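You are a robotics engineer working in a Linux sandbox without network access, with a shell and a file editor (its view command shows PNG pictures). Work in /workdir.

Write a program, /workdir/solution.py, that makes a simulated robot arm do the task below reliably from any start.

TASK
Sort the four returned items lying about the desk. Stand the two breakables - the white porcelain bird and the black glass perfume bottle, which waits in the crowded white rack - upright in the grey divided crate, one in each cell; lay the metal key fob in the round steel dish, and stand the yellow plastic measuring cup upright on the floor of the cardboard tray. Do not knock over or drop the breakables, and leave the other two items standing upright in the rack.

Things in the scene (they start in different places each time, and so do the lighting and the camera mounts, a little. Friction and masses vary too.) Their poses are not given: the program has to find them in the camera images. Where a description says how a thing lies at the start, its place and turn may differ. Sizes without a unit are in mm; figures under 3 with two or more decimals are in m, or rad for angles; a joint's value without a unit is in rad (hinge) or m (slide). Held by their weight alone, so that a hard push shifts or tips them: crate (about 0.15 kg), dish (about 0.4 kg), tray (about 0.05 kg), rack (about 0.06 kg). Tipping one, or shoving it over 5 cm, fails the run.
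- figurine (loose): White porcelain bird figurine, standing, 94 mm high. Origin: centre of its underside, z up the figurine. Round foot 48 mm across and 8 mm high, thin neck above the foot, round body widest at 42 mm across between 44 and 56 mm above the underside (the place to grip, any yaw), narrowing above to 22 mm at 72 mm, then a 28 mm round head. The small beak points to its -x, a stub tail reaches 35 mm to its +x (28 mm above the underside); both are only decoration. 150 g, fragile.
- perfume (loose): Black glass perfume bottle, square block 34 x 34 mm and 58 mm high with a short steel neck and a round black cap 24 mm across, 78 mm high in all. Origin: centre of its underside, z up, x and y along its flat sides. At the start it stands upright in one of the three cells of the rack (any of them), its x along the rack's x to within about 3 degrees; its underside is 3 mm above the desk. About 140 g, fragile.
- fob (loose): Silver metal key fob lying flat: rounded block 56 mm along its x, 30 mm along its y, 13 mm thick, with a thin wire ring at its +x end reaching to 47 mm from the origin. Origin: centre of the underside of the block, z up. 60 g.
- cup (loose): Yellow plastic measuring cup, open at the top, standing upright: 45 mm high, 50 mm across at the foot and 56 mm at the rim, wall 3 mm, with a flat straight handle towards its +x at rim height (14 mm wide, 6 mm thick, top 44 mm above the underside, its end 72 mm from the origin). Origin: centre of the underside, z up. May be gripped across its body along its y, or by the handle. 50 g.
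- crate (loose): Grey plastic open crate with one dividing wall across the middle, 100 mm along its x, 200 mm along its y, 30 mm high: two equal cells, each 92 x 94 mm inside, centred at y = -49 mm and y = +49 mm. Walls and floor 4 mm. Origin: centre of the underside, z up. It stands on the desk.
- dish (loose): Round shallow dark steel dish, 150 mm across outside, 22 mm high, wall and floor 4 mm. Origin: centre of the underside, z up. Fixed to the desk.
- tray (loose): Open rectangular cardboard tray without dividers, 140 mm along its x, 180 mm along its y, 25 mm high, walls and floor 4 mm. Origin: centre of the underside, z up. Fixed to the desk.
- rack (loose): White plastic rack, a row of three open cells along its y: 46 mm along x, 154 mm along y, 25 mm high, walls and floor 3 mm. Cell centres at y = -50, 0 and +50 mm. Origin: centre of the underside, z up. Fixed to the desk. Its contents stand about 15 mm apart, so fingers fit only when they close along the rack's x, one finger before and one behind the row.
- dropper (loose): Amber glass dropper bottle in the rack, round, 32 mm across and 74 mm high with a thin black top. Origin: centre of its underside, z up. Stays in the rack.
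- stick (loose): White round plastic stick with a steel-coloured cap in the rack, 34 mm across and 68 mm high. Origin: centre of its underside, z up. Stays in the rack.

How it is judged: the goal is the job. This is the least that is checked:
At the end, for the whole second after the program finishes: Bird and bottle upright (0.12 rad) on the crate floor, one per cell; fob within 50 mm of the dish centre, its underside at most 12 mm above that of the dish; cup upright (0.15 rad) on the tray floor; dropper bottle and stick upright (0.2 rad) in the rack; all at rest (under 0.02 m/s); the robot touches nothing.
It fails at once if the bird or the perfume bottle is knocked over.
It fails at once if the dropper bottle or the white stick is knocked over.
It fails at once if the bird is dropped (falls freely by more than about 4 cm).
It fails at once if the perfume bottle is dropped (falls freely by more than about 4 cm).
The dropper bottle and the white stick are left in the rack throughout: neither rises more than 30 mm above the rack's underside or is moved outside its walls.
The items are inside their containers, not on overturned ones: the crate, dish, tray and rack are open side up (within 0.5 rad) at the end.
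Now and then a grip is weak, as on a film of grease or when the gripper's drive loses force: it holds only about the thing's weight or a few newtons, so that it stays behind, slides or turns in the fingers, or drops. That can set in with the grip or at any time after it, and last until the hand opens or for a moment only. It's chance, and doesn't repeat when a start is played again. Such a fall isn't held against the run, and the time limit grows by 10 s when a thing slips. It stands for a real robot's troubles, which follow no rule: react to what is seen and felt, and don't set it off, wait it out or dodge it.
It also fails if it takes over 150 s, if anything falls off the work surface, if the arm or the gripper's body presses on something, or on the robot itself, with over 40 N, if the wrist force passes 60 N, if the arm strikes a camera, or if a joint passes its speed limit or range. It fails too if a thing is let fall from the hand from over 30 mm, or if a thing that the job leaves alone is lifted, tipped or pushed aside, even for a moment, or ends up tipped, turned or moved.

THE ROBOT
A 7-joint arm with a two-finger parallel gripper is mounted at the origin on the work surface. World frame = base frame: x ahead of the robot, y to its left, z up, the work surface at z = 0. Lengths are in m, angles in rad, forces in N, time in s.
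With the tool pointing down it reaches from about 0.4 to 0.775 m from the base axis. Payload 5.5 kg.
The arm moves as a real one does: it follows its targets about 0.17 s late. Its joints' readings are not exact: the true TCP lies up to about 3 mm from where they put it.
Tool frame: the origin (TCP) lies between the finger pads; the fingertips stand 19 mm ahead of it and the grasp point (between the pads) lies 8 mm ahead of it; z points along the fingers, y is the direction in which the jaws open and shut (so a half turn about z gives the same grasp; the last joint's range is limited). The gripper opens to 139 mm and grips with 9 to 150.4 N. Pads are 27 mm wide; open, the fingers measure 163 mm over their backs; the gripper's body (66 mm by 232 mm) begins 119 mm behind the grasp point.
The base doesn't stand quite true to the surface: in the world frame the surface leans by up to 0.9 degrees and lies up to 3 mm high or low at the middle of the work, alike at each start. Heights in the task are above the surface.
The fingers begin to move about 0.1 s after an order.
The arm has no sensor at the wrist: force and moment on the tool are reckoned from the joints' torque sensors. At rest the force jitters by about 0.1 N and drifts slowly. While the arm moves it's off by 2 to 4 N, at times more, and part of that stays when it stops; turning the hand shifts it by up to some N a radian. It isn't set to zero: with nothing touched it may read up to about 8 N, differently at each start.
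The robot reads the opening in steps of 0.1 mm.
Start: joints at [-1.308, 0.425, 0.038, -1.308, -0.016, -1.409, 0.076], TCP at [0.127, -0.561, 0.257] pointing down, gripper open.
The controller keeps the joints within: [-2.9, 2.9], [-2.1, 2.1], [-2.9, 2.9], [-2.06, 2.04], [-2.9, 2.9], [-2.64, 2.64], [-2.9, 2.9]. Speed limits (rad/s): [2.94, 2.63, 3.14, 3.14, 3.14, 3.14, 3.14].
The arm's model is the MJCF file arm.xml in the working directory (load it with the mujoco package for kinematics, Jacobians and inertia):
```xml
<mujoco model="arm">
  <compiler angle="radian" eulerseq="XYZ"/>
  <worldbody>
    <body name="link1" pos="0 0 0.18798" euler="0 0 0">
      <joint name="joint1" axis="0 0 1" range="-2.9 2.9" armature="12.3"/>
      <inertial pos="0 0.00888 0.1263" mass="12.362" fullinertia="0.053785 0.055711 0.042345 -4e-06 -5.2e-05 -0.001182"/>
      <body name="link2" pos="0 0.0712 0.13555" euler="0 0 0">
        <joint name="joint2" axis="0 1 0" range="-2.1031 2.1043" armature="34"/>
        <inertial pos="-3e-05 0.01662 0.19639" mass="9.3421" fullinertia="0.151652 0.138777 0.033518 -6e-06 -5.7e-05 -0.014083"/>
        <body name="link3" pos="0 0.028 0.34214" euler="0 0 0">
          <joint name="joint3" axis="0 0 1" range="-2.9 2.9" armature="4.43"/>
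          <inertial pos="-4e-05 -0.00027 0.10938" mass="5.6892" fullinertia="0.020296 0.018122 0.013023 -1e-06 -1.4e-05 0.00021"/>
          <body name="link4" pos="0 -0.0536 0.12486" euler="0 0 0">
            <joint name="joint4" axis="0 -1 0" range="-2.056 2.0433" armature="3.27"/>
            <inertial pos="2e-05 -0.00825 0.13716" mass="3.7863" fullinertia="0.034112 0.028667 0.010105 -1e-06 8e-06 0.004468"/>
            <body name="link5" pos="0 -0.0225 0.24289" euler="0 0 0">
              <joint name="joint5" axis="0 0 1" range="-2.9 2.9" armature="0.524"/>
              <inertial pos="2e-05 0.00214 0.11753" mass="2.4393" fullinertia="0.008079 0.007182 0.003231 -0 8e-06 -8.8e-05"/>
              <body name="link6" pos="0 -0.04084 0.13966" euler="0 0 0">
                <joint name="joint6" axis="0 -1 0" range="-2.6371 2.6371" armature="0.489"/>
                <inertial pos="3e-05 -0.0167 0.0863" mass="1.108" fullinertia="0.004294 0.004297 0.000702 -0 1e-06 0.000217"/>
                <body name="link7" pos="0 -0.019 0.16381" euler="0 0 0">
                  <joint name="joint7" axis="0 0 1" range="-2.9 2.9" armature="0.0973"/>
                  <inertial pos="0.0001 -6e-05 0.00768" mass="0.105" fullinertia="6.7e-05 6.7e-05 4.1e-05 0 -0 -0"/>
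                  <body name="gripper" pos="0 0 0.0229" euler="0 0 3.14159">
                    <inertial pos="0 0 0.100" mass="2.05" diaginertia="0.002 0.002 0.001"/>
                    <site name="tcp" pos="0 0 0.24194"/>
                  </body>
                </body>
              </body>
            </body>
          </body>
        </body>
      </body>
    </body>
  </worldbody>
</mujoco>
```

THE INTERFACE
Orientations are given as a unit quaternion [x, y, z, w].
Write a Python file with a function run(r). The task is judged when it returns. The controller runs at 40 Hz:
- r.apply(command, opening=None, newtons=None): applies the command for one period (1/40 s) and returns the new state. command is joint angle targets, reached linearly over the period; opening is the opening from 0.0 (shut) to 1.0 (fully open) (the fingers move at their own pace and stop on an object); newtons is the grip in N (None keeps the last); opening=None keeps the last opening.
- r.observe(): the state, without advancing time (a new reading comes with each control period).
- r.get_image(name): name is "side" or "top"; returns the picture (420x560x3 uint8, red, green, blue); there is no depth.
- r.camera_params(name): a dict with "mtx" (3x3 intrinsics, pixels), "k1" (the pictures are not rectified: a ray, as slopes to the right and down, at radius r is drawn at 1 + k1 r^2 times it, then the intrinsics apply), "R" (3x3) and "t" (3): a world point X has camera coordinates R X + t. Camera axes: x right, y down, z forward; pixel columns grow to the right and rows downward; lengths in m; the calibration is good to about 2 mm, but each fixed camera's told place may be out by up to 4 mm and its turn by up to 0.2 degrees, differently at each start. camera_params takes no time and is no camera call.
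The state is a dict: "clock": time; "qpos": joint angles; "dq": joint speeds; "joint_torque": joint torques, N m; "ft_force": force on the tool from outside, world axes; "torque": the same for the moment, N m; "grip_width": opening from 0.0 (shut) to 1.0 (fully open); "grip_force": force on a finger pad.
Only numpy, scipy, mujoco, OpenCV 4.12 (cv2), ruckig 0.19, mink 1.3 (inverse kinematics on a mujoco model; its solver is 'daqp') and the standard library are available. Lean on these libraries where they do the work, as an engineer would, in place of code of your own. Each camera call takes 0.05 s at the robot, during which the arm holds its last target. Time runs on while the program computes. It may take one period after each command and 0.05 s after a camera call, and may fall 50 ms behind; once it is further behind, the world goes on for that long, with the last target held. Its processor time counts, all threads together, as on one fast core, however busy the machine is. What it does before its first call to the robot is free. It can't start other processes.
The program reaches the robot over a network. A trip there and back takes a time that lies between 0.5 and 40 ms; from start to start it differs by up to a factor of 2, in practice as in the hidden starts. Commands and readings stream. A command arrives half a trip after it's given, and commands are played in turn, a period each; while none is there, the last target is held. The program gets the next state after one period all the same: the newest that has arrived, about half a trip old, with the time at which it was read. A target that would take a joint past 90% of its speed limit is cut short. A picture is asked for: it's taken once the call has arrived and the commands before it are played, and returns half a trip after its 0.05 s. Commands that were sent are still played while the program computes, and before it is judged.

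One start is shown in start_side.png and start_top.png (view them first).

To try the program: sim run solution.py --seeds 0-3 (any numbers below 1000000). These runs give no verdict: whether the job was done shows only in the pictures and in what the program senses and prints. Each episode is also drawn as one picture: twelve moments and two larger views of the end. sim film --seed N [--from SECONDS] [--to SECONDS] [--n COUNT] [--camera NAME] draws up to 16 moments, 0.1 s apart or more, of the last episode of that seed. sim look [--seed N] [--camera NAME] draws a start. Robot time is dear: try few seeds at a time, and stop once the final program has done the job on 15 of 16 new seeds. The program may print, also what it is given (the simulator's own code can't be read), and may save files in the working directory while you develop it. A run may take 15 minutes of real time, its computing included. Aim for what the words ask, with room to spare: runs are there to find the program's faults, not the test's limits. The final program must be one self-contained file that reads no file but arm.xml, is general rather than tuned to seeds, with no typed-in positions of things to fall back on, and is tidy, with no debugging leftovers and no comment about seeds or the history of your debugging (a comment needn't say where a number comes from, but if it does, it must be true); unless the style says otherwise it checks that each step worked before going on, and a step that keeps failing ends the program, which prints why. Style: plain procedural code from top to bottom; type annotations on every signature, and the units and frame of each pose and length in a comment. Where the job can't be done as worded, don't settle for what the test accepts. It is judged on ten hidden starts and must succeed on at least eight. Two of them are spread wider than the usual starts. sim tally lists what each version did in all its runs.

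View /workdir/start_side.png

View /workdir/start_top.png

```bash
cd /workdir; ls -la; sim --help; nproc; python -V
```

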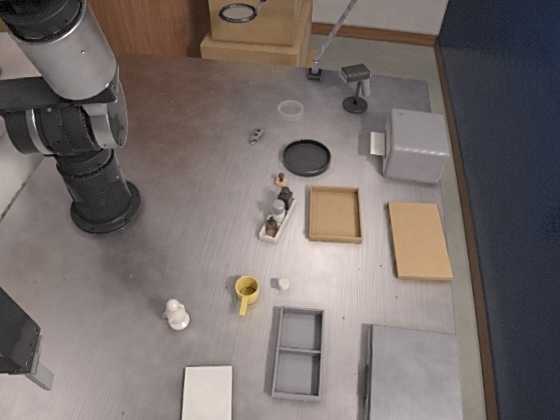

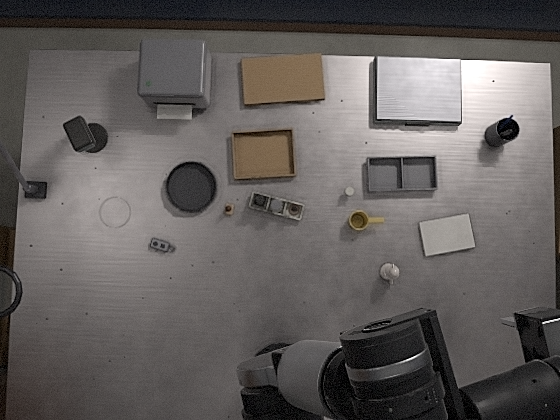

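```text
total 668
drwxr-xr-x  3 agent agent   4096 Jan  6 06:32 .
drwxr-xr-x 23 root  root    4096 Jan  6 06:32 ..
-rw-r--r--  1 agent agent   2420 Jan  1  1970 arm.xml
drwxr-xr-x  2 agent agent   4096 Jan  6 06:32 pics
-rw-r--r--  1 agent agent 309761 Jan  1  1970 start_side.png
-rw-r--r--  1 agent agent 356274 Jan  1  1970 start_top.png
usage: sim [-h] {run,look,film,tally} ...

positional arguments:
  {run,look,film,tally}

options:
  -h, --help            show this help message and exit
4
Python 3.13.15
```

```bash
cd /workdir; for c in run look film tally; do sim $c --help; done; ls pics; for s in 0 1 2; do sim look --seed $s; done; ls pics
```

```text
usage: sim run [-h] [--seeds SEEDS] [--film] program

positional arguments:
  program

options:
  -h, --help     show this help message and exit
  --seeds SEEDS
  --film
usage: sim look [-h] [--seed SEED] [--camera CAMERA]

options:
  -h, --help       show this help message and exit
  --seed SEED
  --camera CAMERA
usage: sim film [-h] [--seed SEED] [--from START] [--to STOP] [--n N]
                [--camera CAMERA]

options:
  -h, --help       show this help message and exit
  --seed SEED
  --from START
  --to STOP
  --n N
  --camera CAMERA
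usage: sim tally [-h] [program]

positional arguments:
  program

options:
  -h, --help  show this help message and exit
picture: /workdir/pics/look_1.png
picture: /workdir/pics/look_2.png
picture: /workdir/pics/look_3.png
look_1.png
look_2.png
look_3.png
```

View /workdir/pics/look_1.png

View /workdir/pics/look_2.png

View /workdir/pics/look_3.png

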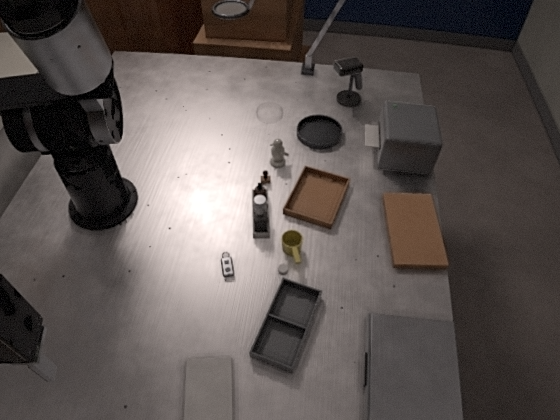

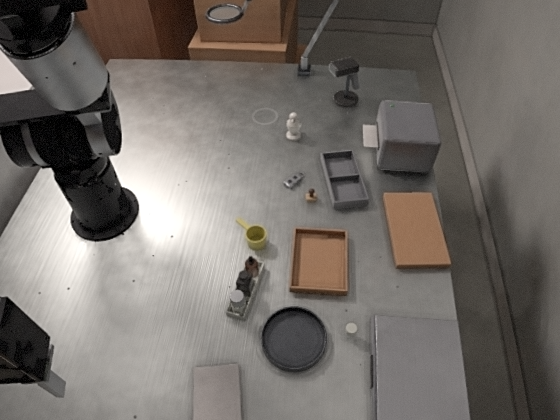

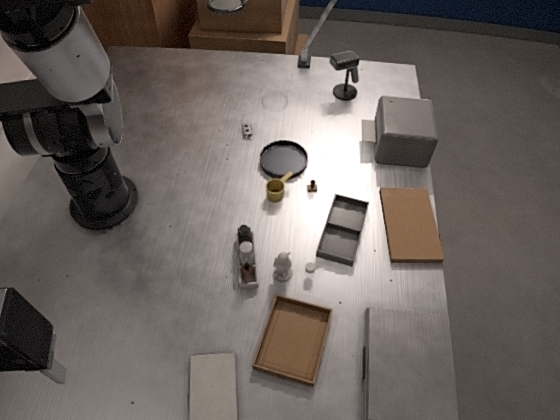

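```bash
cd /workdir; mkdir -p data; cat > capture.py <<'E'
import numpy as np, time, os, pickle
def run(r):
    d={}
    for c in ("top","side"):
        d[c]=[r.get_image(c) for _ in range(4)]
        d[c+"_p"]=r.camera_params(c)
    s=r.observe(); d["s"]=s
    print(s, d["top_p"], d["side_p"])
    n=len(os.listdir("/workdir/data"))
    pickle.dump(d,open(f"/workdir/data/cap_{time.time_ns()}.pkl","wb"))
E
time sim run capture.py --seeds 0-2; ls data pics
```

```text
seed 0: ran (1.72 s)
  peaks (forces smoothed over 0.04 s; joint_speed as a share of its limit): {'wrist_N': 0.03, 'joint_speed': 0.0}
  printed:
    {'clock': 0.4167, 'qpos': array([-1.30839323,  0.42539814,  0.03767174, -1.30898549, -0.01553621,
           -1.40880968,  0.07641209]), 'dq': array([ 0.00052732, -0.00014526,  0.00025079, -0.00046367, -0.00013121,
            0.00123548,  0.00019824]), 'joint_torque': array([ -2.42359182, -64.40717249,  -4.85258862,  28.54282283,
            -3.02090476,   0.79113197,   0.13652483]), 'ft_force': array([ 2.28231502,  2.76136889, -4.73837952]), 'torque': array([ 0.47890307, -0.17684304,  0.13555807]), 'grip_force': 0.0, 'grip_width': 1.0004037490987745} {'mtx': array([[537.46111564,   0.        , 276.94213175],
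           [  0.        , 537.46111564, 204.05704541],
           [  0.        ,   0.        ,   1.        ]]), 'k1': -0.056532876468909095, 'R': array([[-0.00591102, -0.99996732, -0.00551464],
           [-0.99529659,  0.00641649, -0.09666196],
           [ 0.09669419,  0.00491734, -0.99530199]]), 't': array([0.01138383, 0.50926023, 1.49860143])} {'mtx': array([[425.83640951,   0.        , 281.12981088],
           [  0.        , 425.83640951, 211.08004   ],
           [  0.        ,   0.        ,   1.        ]]), 'k1': -0.11512456112921574, 'R': array([[ 0.99178361,  0.12710193,  0.01450439],
           [ 0.10757194, -0.7672368 , -0.63227839],
           [-0.0692355 ,  0.62864361, -0.77460548]]), 't': array([-0.50774063, -0.02367006,  1.19427254])}
seed 1: ran (1.72 s)
  peaks (forces smoothed over 0.04 s; joint_speed as a share of its limit): {'wrist_N': 0.03, 'joint_speed': 0.0}
  printed:
    {'clock': 0.4167, 'qpos': array([-1.30839097,  0.42538851,  0.03767323, -1.30898343, -0.01553586,
           -1.40880995,  0.0763976 ]), 'dq': array([-6.24770480e-05,  2.61272076e-05,  1.04925710e-04, -7.88419099e-04,
            2.97701527e-04,  9.52454705e-04, -6.86663852e-04]), 'joint_torque': array([-1.22046856e-01, -6.30373868e+01, -3.29132881e+00,  2.54169003e+01,
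           -1.70878248e+00, -6.61306596e-01,  1.20984074e-02]), 'ft_force': array([-1.87540234e-03, -3.78779180e+00, -1.33444931e+00]), 'torque': array([ 0.00724502, -0.00536816,  0.01086663]), 'grip_force': 0.0, 'grip_width': 1.0004037490987745} {'mtx': array([[537.46111564,   0.        , 276.94213175],
           [  0.        , 537.46111564, 204.05704541],
           [  0.        ,   0.        ,   1.        ]]), 'k1': -0.056532876468909095, 'R': array([[-0.0201393 , -0.99975359, -0.00933585],
           [-0.99441899,  0.02099733, -0.10339239],
           [ 0.10356294,  0.00720149, -0.99459683]]), 't': array([0.03199002, 0.50632314, 1.51901134])} {'mtx': array([[425.83640951,   0.        , 281.12981088],
           [  0.        , 425.83640951, 211.08004   ],
           [  0.        ,   0.        ,   1.        ]]), 'k1': -0.11512456112921574, 'R': array([[ 0.99487483,  0.10066817, -0.00948593],
           [ 0.0726846 , -0.77721668, -0.62502095],
           [-0.07029234,  0.62112813, -0.78055034]]), 't': array([-0.50689808,  0.00337016,  1.19718386])}
seed 2: ran (1.71 s)
  peaks (forces smoothed over 0.04 s; joint_speed as a share of its limit): {'wrist_N': 0.03, 'joint_speed': 0.0}
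  printed:
    {'clock': 0.4083, 'qpos': array([-1.30839647,  0.42539165,  0.03767123, -1.30898513, -0.01552744,
           -1.40880504,  0.07640599]), 'dq': array([ 7.30106099e-04,  2.97815286e-04, -5.49719466e-04, -7.84654632e-05,
            7.01459901e-05, -3.12578699e-04, -1.32413865e-04]), 'joint_torque': array([-4.90651224e-01, -6.42644704e+01, -3.59668061e+00,  2.73604585e+01,
           -2.41782189e+00, -1.10276050e-01,  3.98132652e-02]), 'ft_force': array([-0.18166215, -0.57849587, -4.40795723]), 'torque': array([ 0.08110888, -0.34161414,  0.04470352]), 'grip_force': 0.0, 'grip_width': 1.0004037490987745} {'mtx': array([[537.46111564,   0.        , 276.94213175],
           [  0.        , 537.46111564, 204.05704541],
           [  0.        ,   0.        ,   1.        ]]), 'k1': -0.056532876468909095, 'R': array([[ 0.01478544, -0.99979465,  0.01385815],
           [-0.99483475, -0.01610128, -0.10022257],
           [ 0.10042512, -0.01230473, -0.99486853]]), 't': array([1.31355839e-03, 5.12116232e-01, 1.52322786e+00])} {'mtx': array([[425.83640951,   0.        , 281.12981088],
           [  0.        , 425.83640951, 211.08004   ],
           [  0.        ,   0.        ,   1.        ]]), 'k1': -0.11512456112921574, 'R': array([[ 0.9932979 ,  0.11426779,  0.01738279],
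           [ 0.10161458, -0.79166004, -0.60245236],
           [-0.05507963,  0.60018101, -0.79796553]]), 't': array([-0.51787975, -0.02928149,  1.20529965])}
3 run
data:
cap_1799217197259656134.pkl
cap_1799217197586213767.pkl
cap_1799217197922592650.pkl

pics:
look_1.png
look_2.png
look_3.png

real	0m5.027s
user	0m0.030s
sys	0m0.007s
```

```bash
cd /workdir; sim run capture.py --seeds 3-11 | grep seed; cat > v.py <<'E'
import pickle,glob,cv2,numpy as np
fs=sorted(glob.glob('data/cap*'))
T=[];S=[]
for f in fs:
    d=pickle.load(open(f,'rb'))
    t=np.mean(d['top'],0);s=np.mean(d['side'],0)
    print(np.std(np.array(d['top'],float),0).mean(),np.std(np.array(d['side'],float),0).mean())
    T.append(cv2.resize(t[100:310,90:490].astype(np.uint8),None,fx=2.4,fy=2.4,interpolation=cv2.INTER_CUBIC)[...,::-1])
    S.append(cv2.resize(s[90:410,140:420].astype(np.uint8),None,fx=2.3,fy=2.3,interpolation=cv2.INTER_CUBIC)[...,::-1])
for k in range(2):
    cv2.imwrite(f'pics/t{k}.png',np.vstack([np.hstack(T[6*k+i*2:6*k+i*2+2]) for i in range(3)]))
    cv2.imwrite(f'pics/s{k}.png',np.vstack([np.hstack(S[6*k+i*3:6*k+i*3+3]) for i in range(2)]))
E
python v.py
```

View /workdir/pics/t0.png

View /workdir/pics/s0.png

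View /workdir/pics/t1.png

View /workdir/pics/s1.png

```text
seed 3: ran (1.72 s)
seed 4: ran (1.72 s)
seed 5: ran (1.72 s)
seed 6: ran (1.72 s)
seed 7: ran (1.72 s)
seed 8: ran (1.71 s)
seed 9: ran (1.71 s)
seed 10: ran (1.72 s)
seed 11: ran (1.71 s)
3.14233630104675 2.132777847772211
2.834045317789925 1.8223771962533908
2.859833426934522 1.6770886280604573
2.900956575400417 2.006870988465857
3.20231511461156 1.978401110826978
2.8502722393884152 1.5772086977194506
2.9012322756378515 2.300156648184812
2.7928377610736534 1.5052769311197238
3.0816045310800457 1.4684315272905528
3.3164146869042 2.031773422571082
3.2993415419229715 1.69861207494699
2.7934085015122263 1.7512442179356547
```

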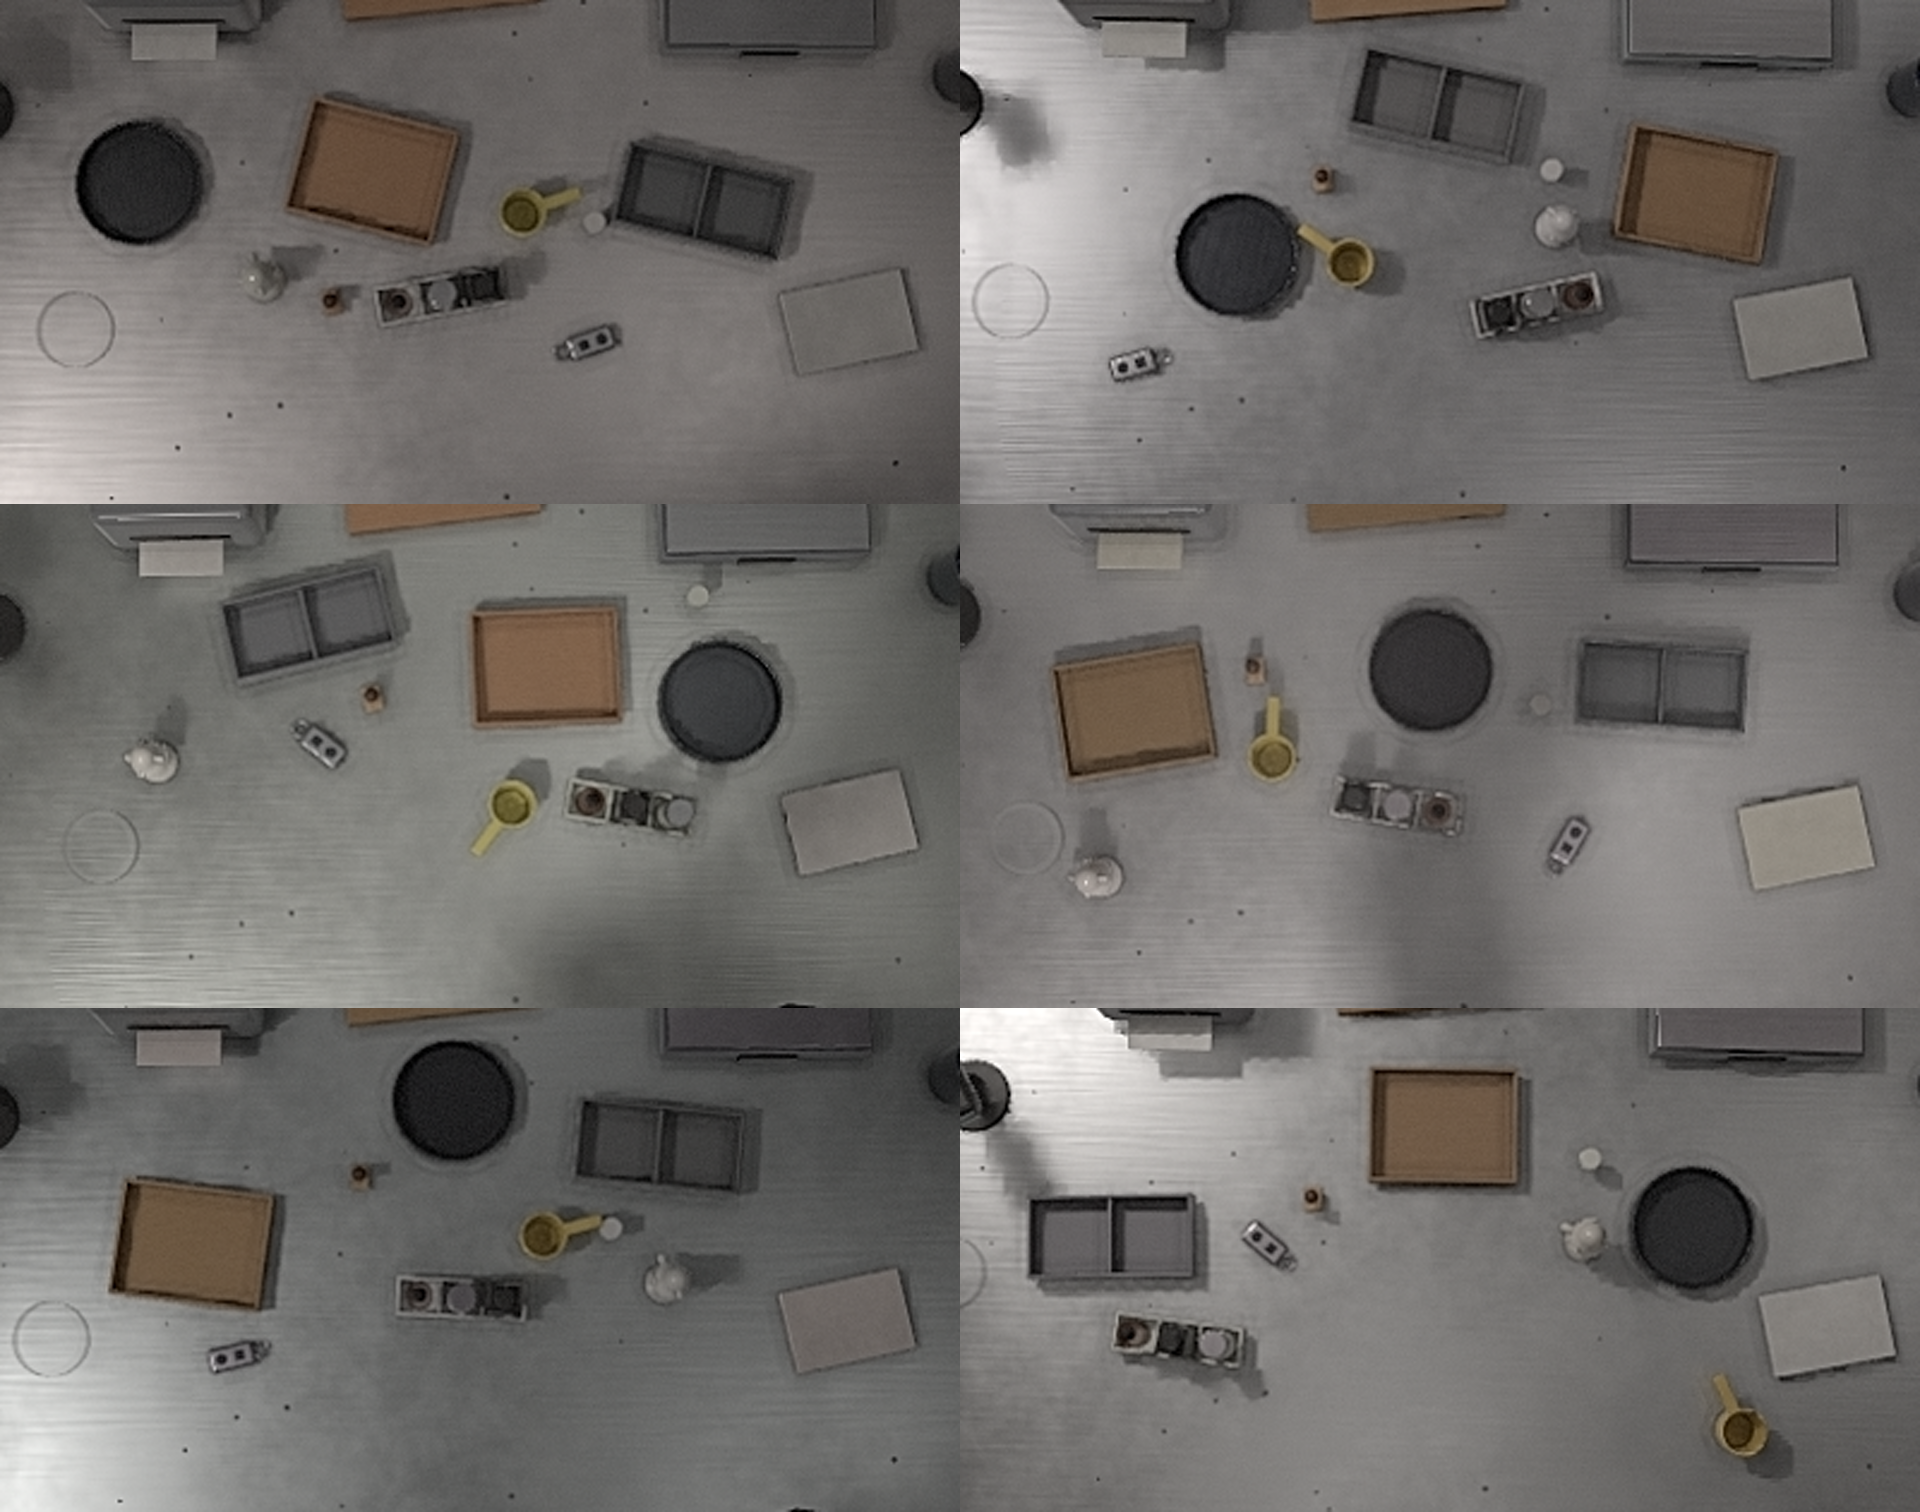

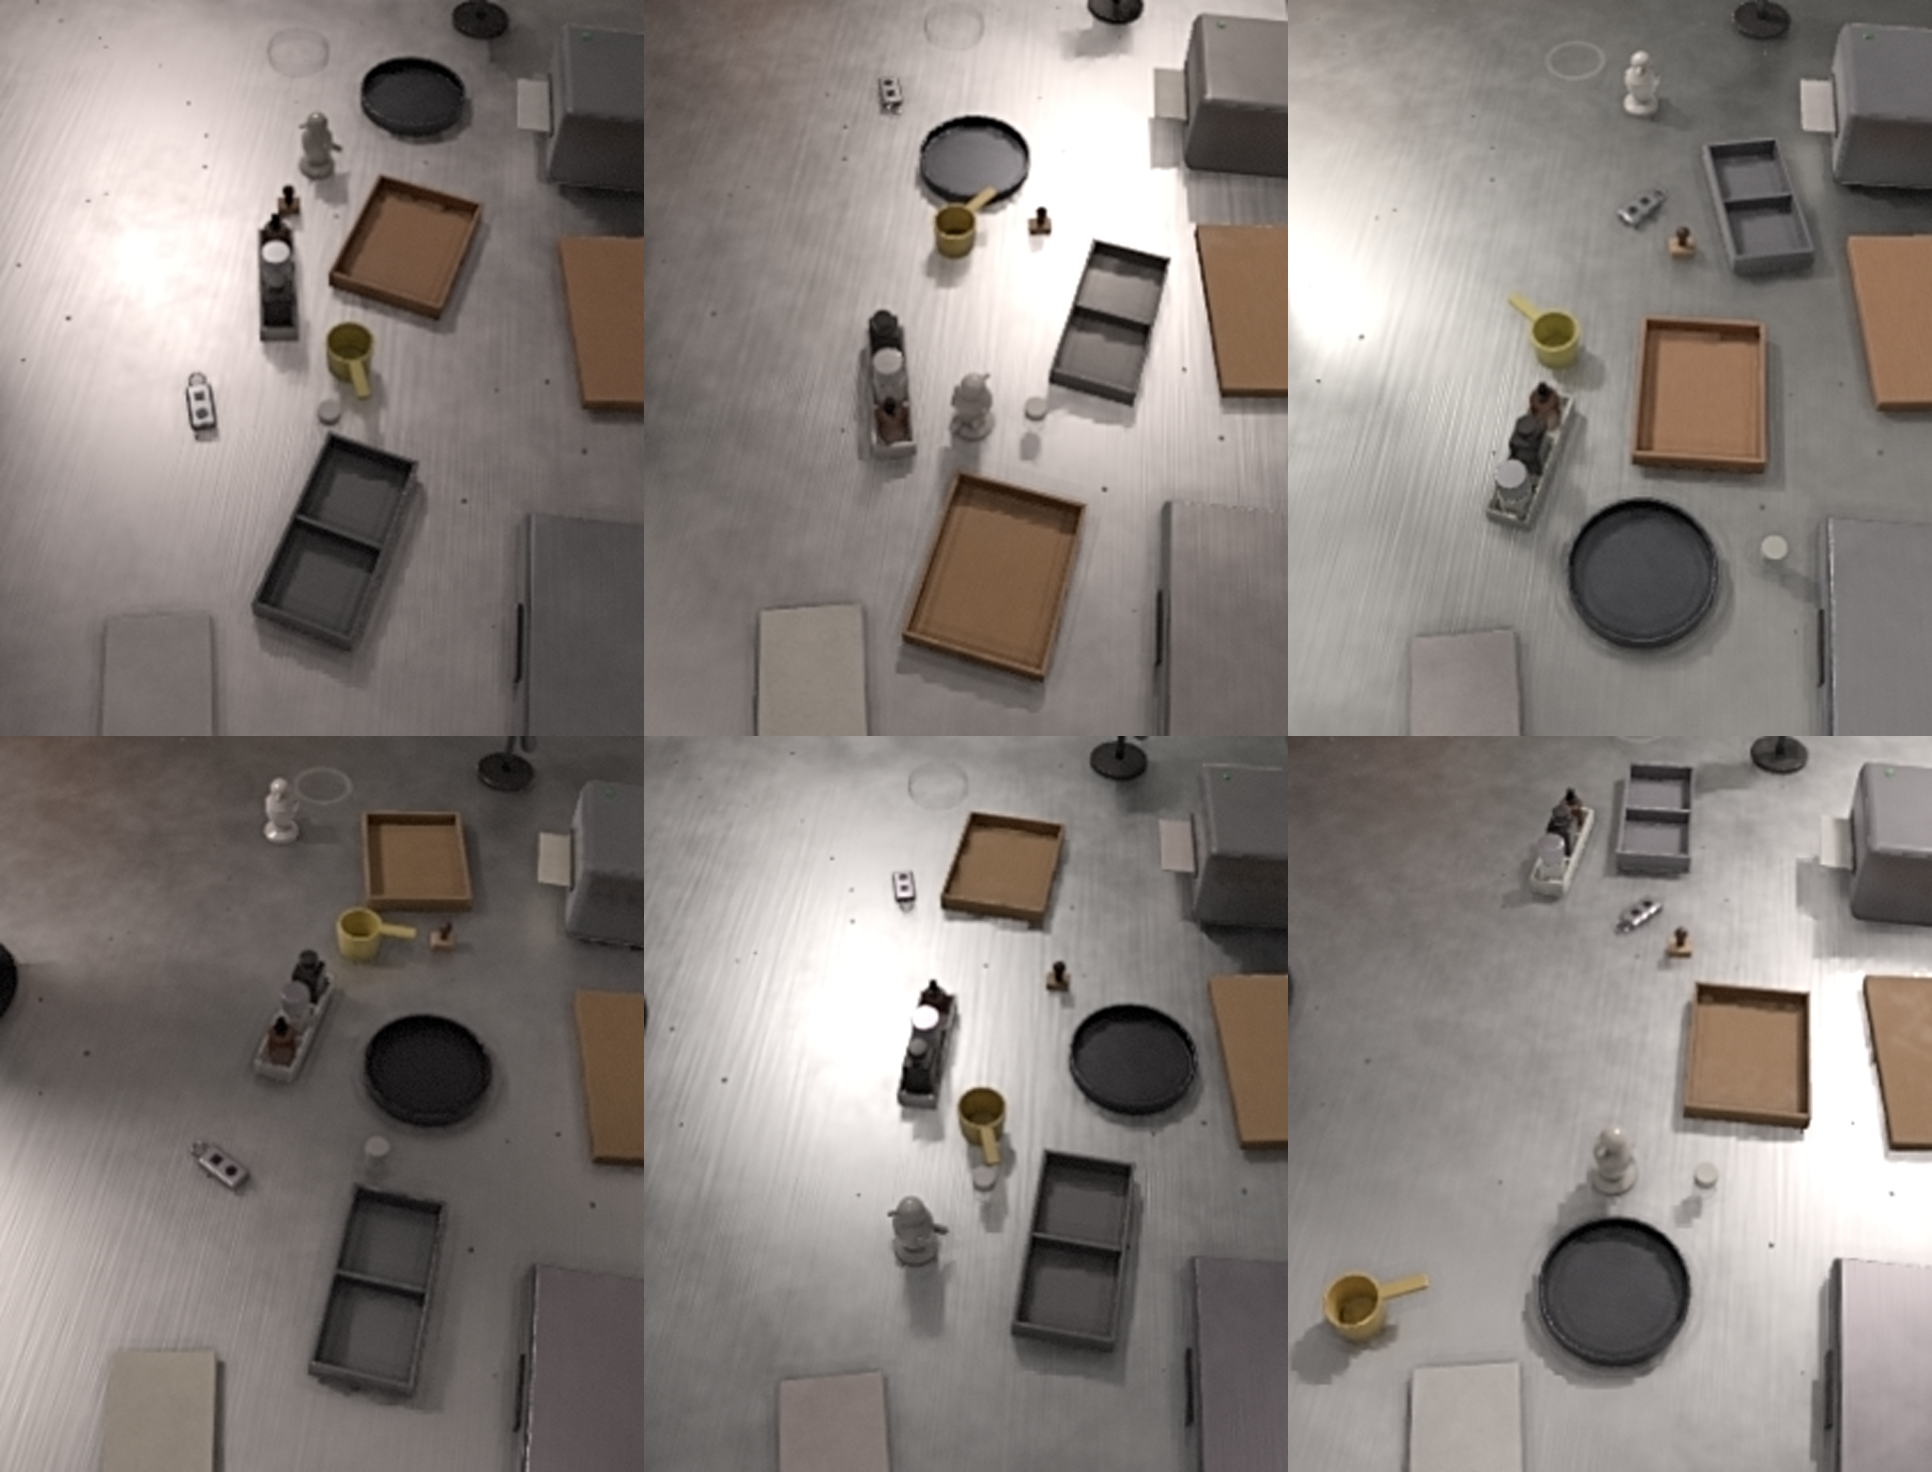

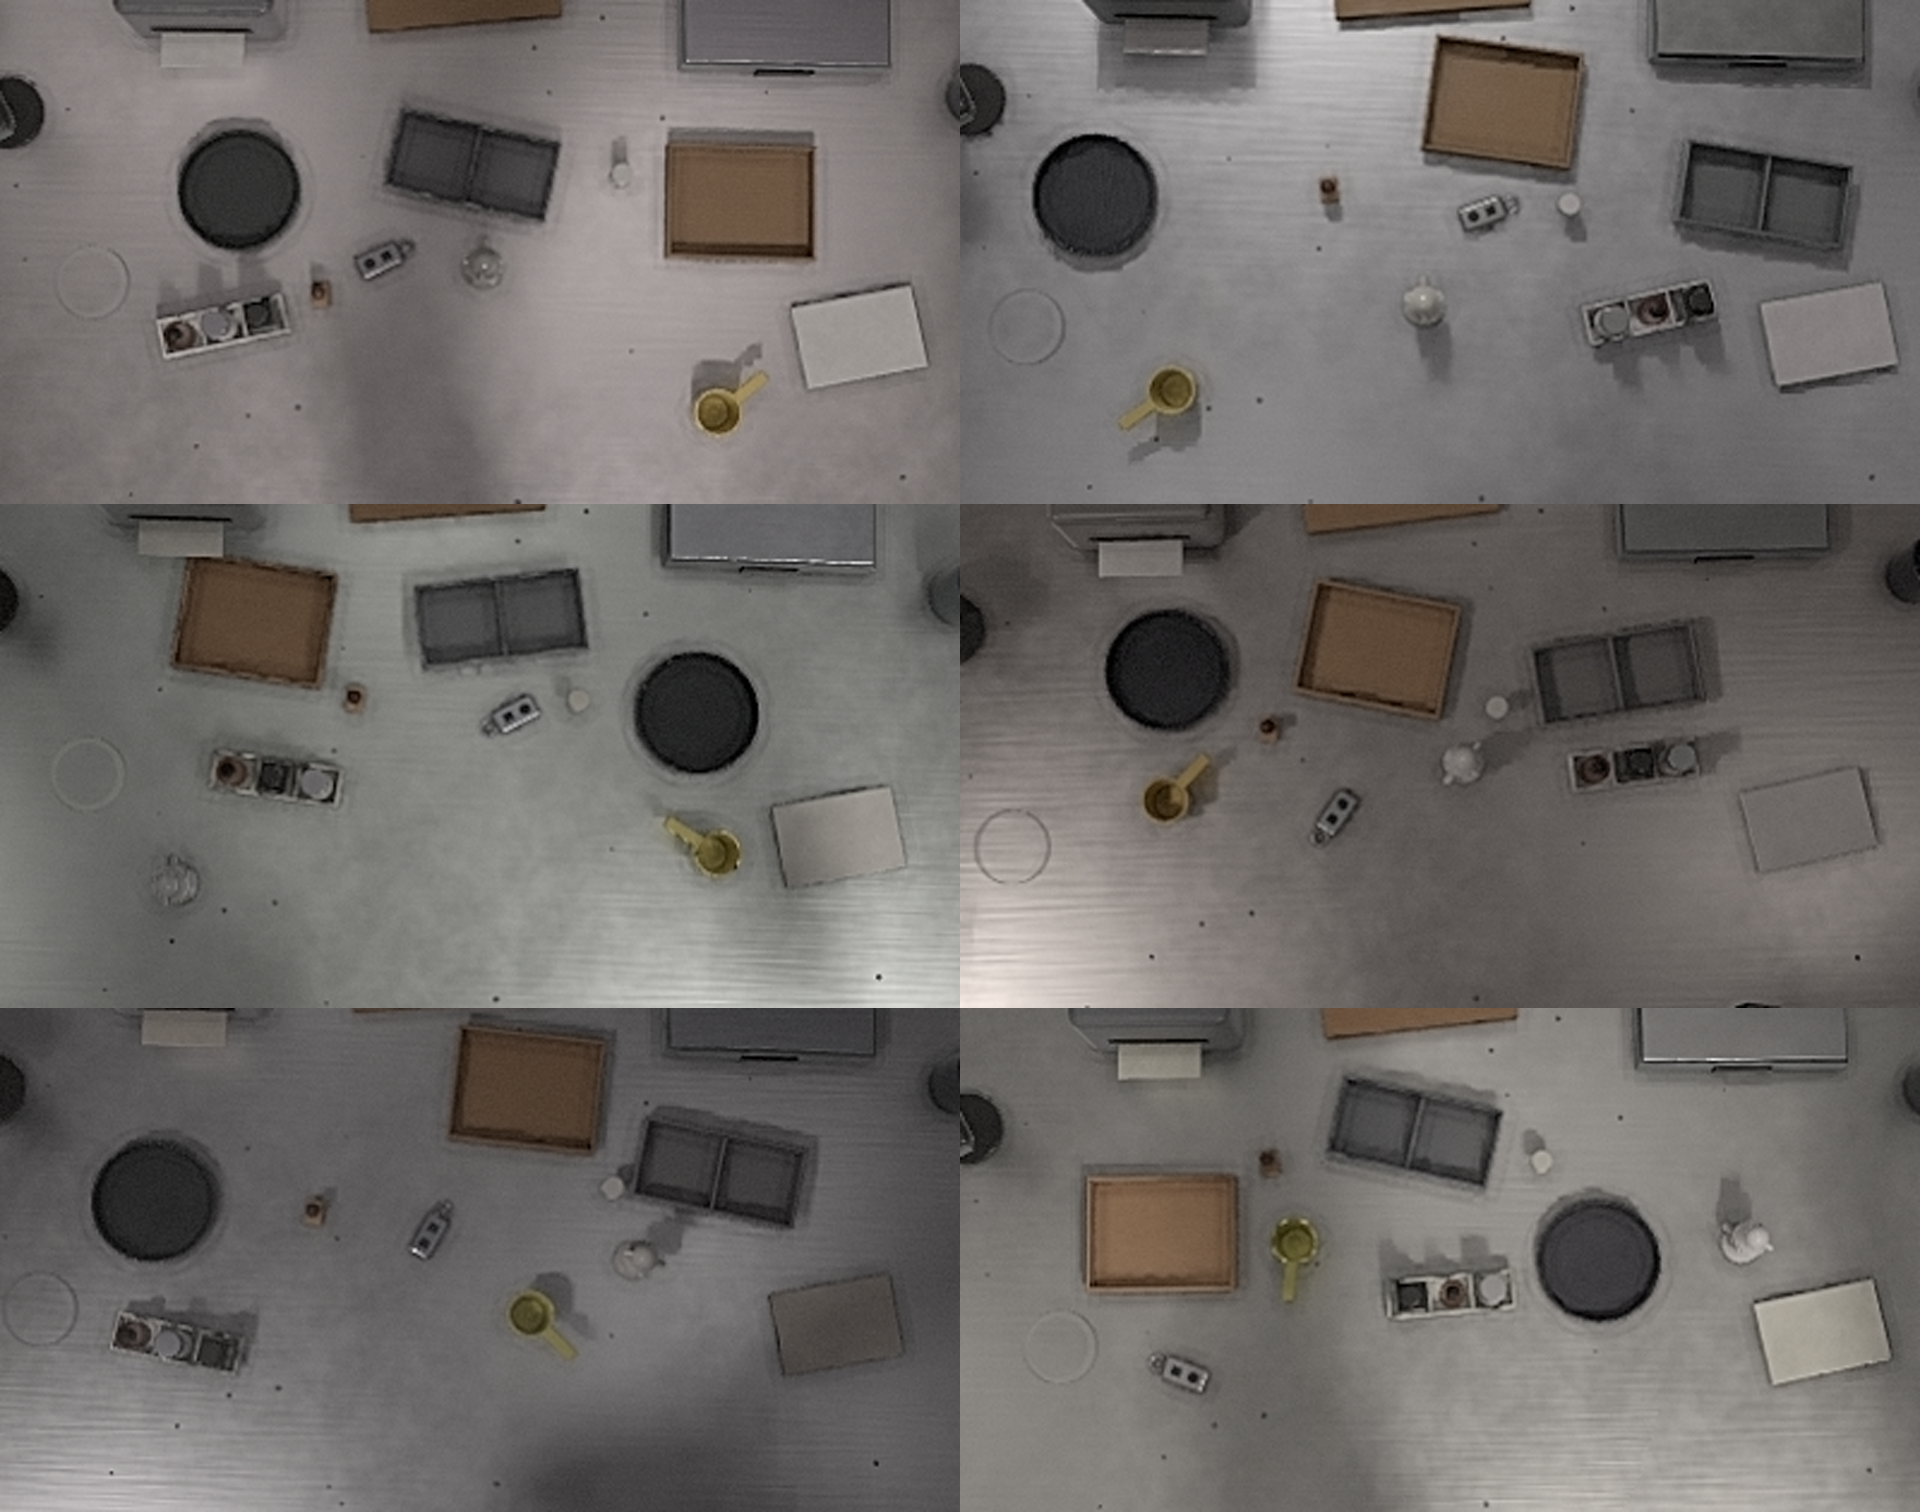

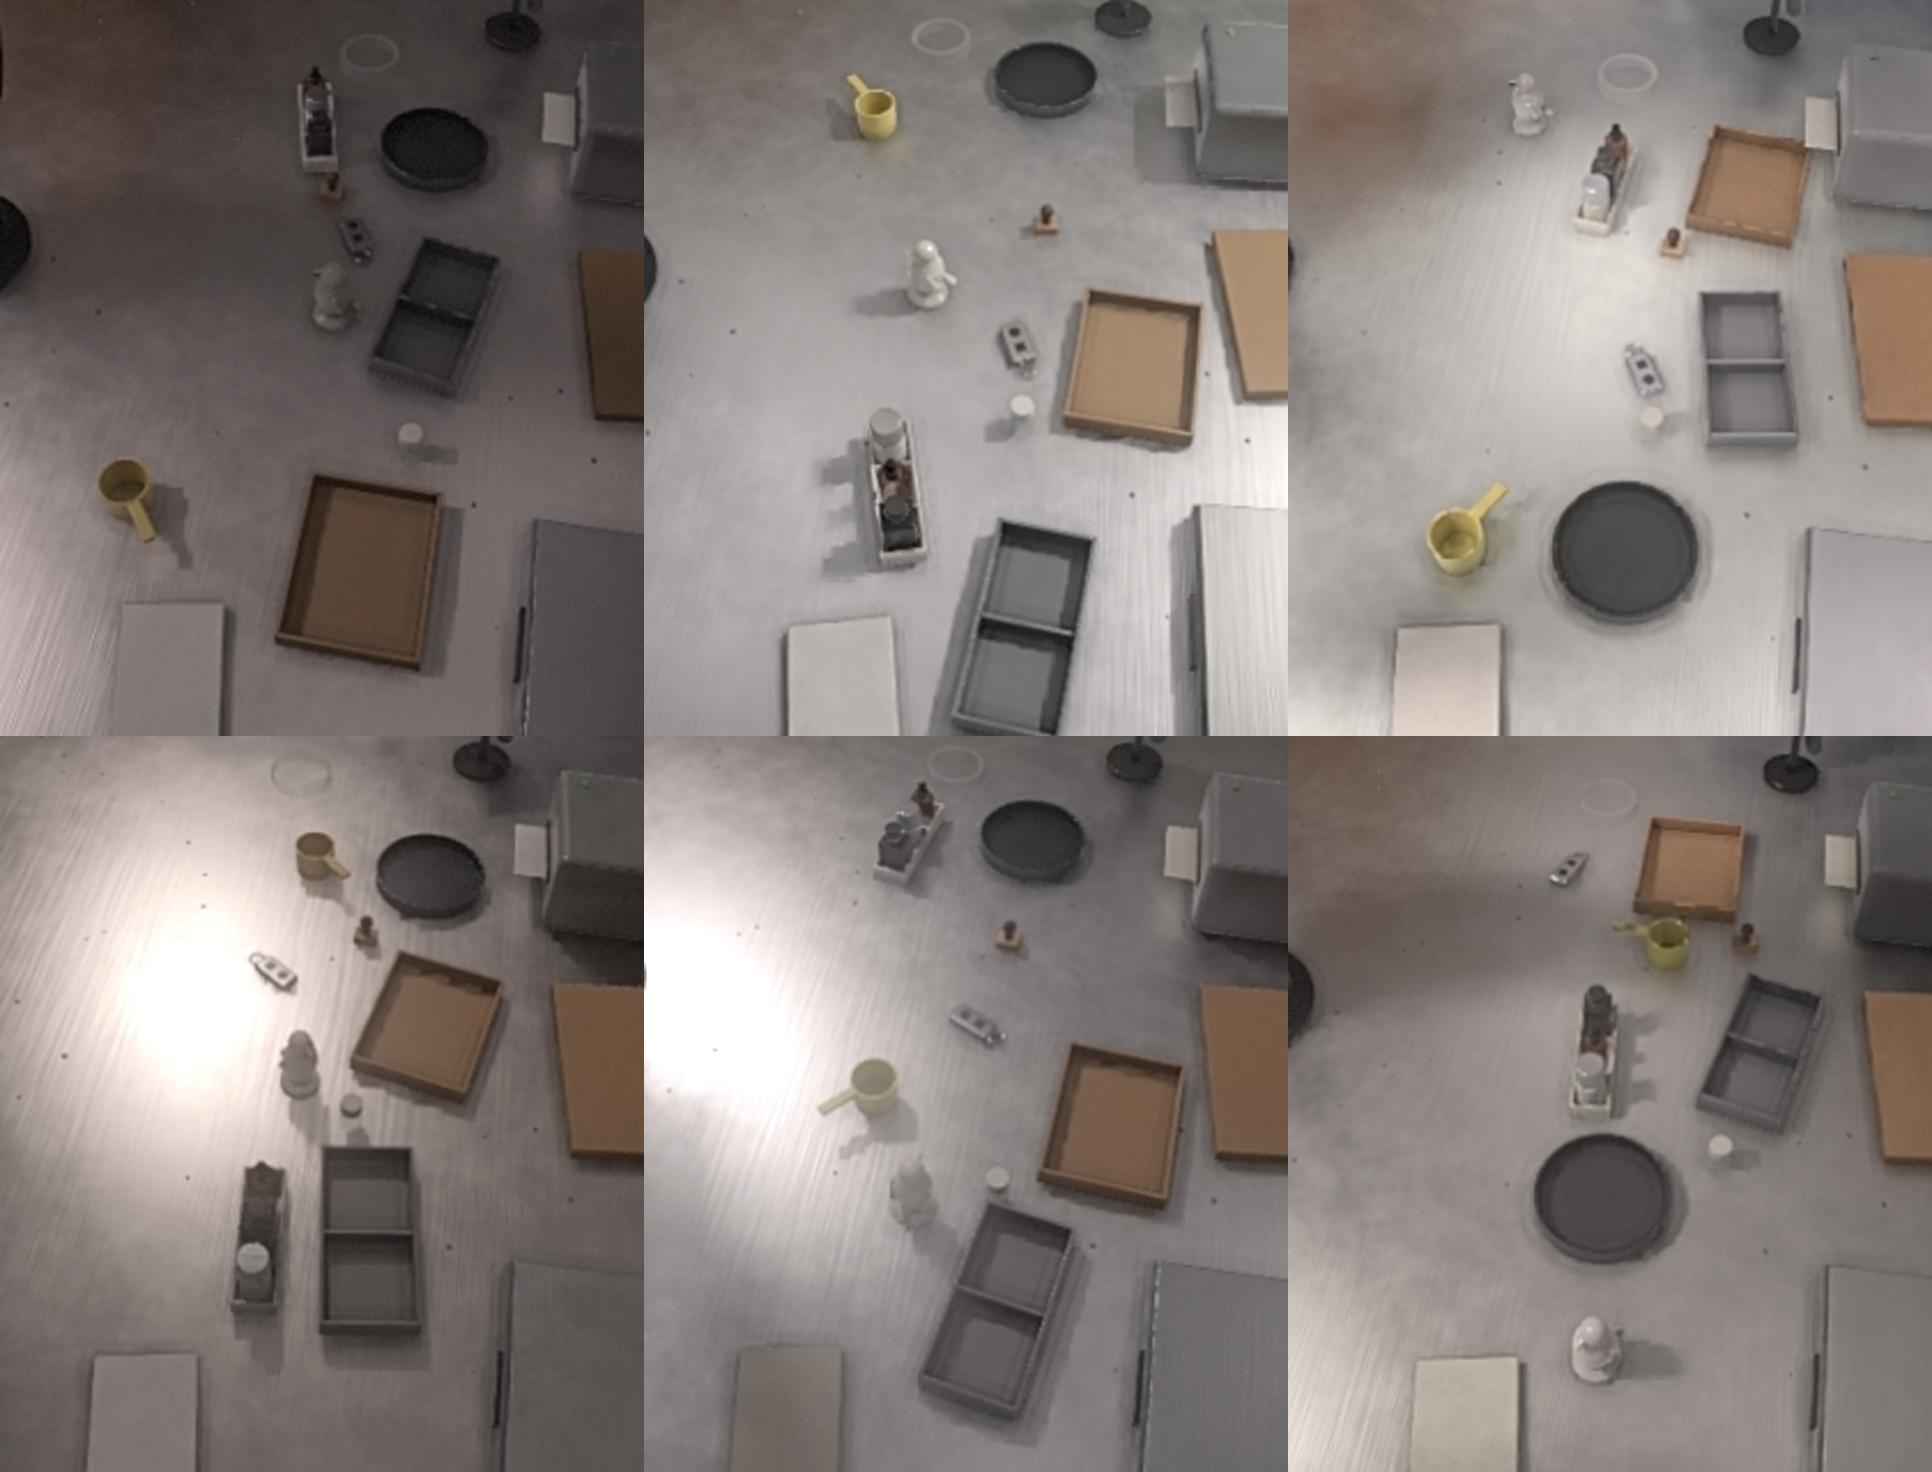

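```bash
cd /workdir; cat > kin.py <<'E'
import mujoco, mink, numpy as np
m=mujoco.MjModel.from_xml_path('arm.xml'); c=mink.Configuration(m)
q0=np.array([-1.308, 0.425, 0.038, -1.308, -0.016, -1.409, 0.076]); c.update(q0)
T=c.get_transform_frame_to_world('tcp','site'); print(T.as_matrix().round(3))
for b in range(1,9): print(m.body(b).name,c.data.xpos[b].round(3))
import pickle,glob
for f in sorted(glob.glob('data/cap*'))[:4]:
    d=pickle.load(open(f,'rb'))
    for k in ('top','side'):
        p=d[k+'_p']; print(k,(-p['R'].T@p['t']).round(3),p['t'].round(3))
d=pickle.load(open(sorted(glob.glob('data/cap*'))[0],'rb'))
import cv2
o=[]
for k in ('top','side'):
    p=d[k+'_p']; im=cv2.resize(np.mean(d[k],0).astype(np.uint8)[...,::-1],None,fx=1.8,fy=1.8,interpolation=cv2.INTER_CUBIC)
    for x in np.arange(.3,.95,.1):
        for y in np.arange(-.5,.55,.1):
            X=p['R']@[x,y,0]+p['t']; s=X[:2]/X[2]; s*=1+p['k1']*s@s; u=(s*p['mtx'][0,0]+p['mtx'][:2,2]+.5)*1.8
            cv2.circle(im,tuple(u.astype(int)),2,(0,0,255) if abs(y)>.01 and abs(x-.5)>.01 else (0,255,0),-1)
    o.append(im)
cv2.imwrite('pics/grid.png',np.hstack(o))
E
python kin.py
```

View /workdir/pics/grid.png

```text
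[[ 0.222 -0.975 -0.     0.127]
 [-0.975 -0.222  0.    -0.561]
 [-0.     0.    -1.     0.257]
 [ 0.     0.     0.     1.   ]]
link1 [0.    0.    0.188]
link2 [0.069 0.018 0.324]
link3 [ 0.132 -0.11   0.635]
link4 [ 0.095 -0.176  0.748]
link5 [ 0.144 -0.411  0.709]
link6 [ 0.146 -0.555  0.686]
link7 [ 0.127 -0.561  0.522]
gripper [ 0.127 -0.561  0.499]
top [3.620e-01 1.000e-03 1.541e+00] [0.011 0.509 1.499]
side [ 0.589 -0.704  0.917] [-0.508 -0.024  1.194]
top [0.356 0.028 1.567] [1.000e-03 5.120e-01 1.523e+00]
side [ 0.584 -0.687  0.953] [-0.518 -0.029  1.205]
top [0.347 0.01  1.563] [0.032 0.506 1.519]
side [ 0.588 -0.69   0.932] [-0.507  0.003  1.197]
top [ 0.384 -0.004  1.556] [-1.000e-03  5.130e-01  1.518e+00]
side [ 0.59  -0.706  0.929] [-0.49  -0.031  1.212]
```

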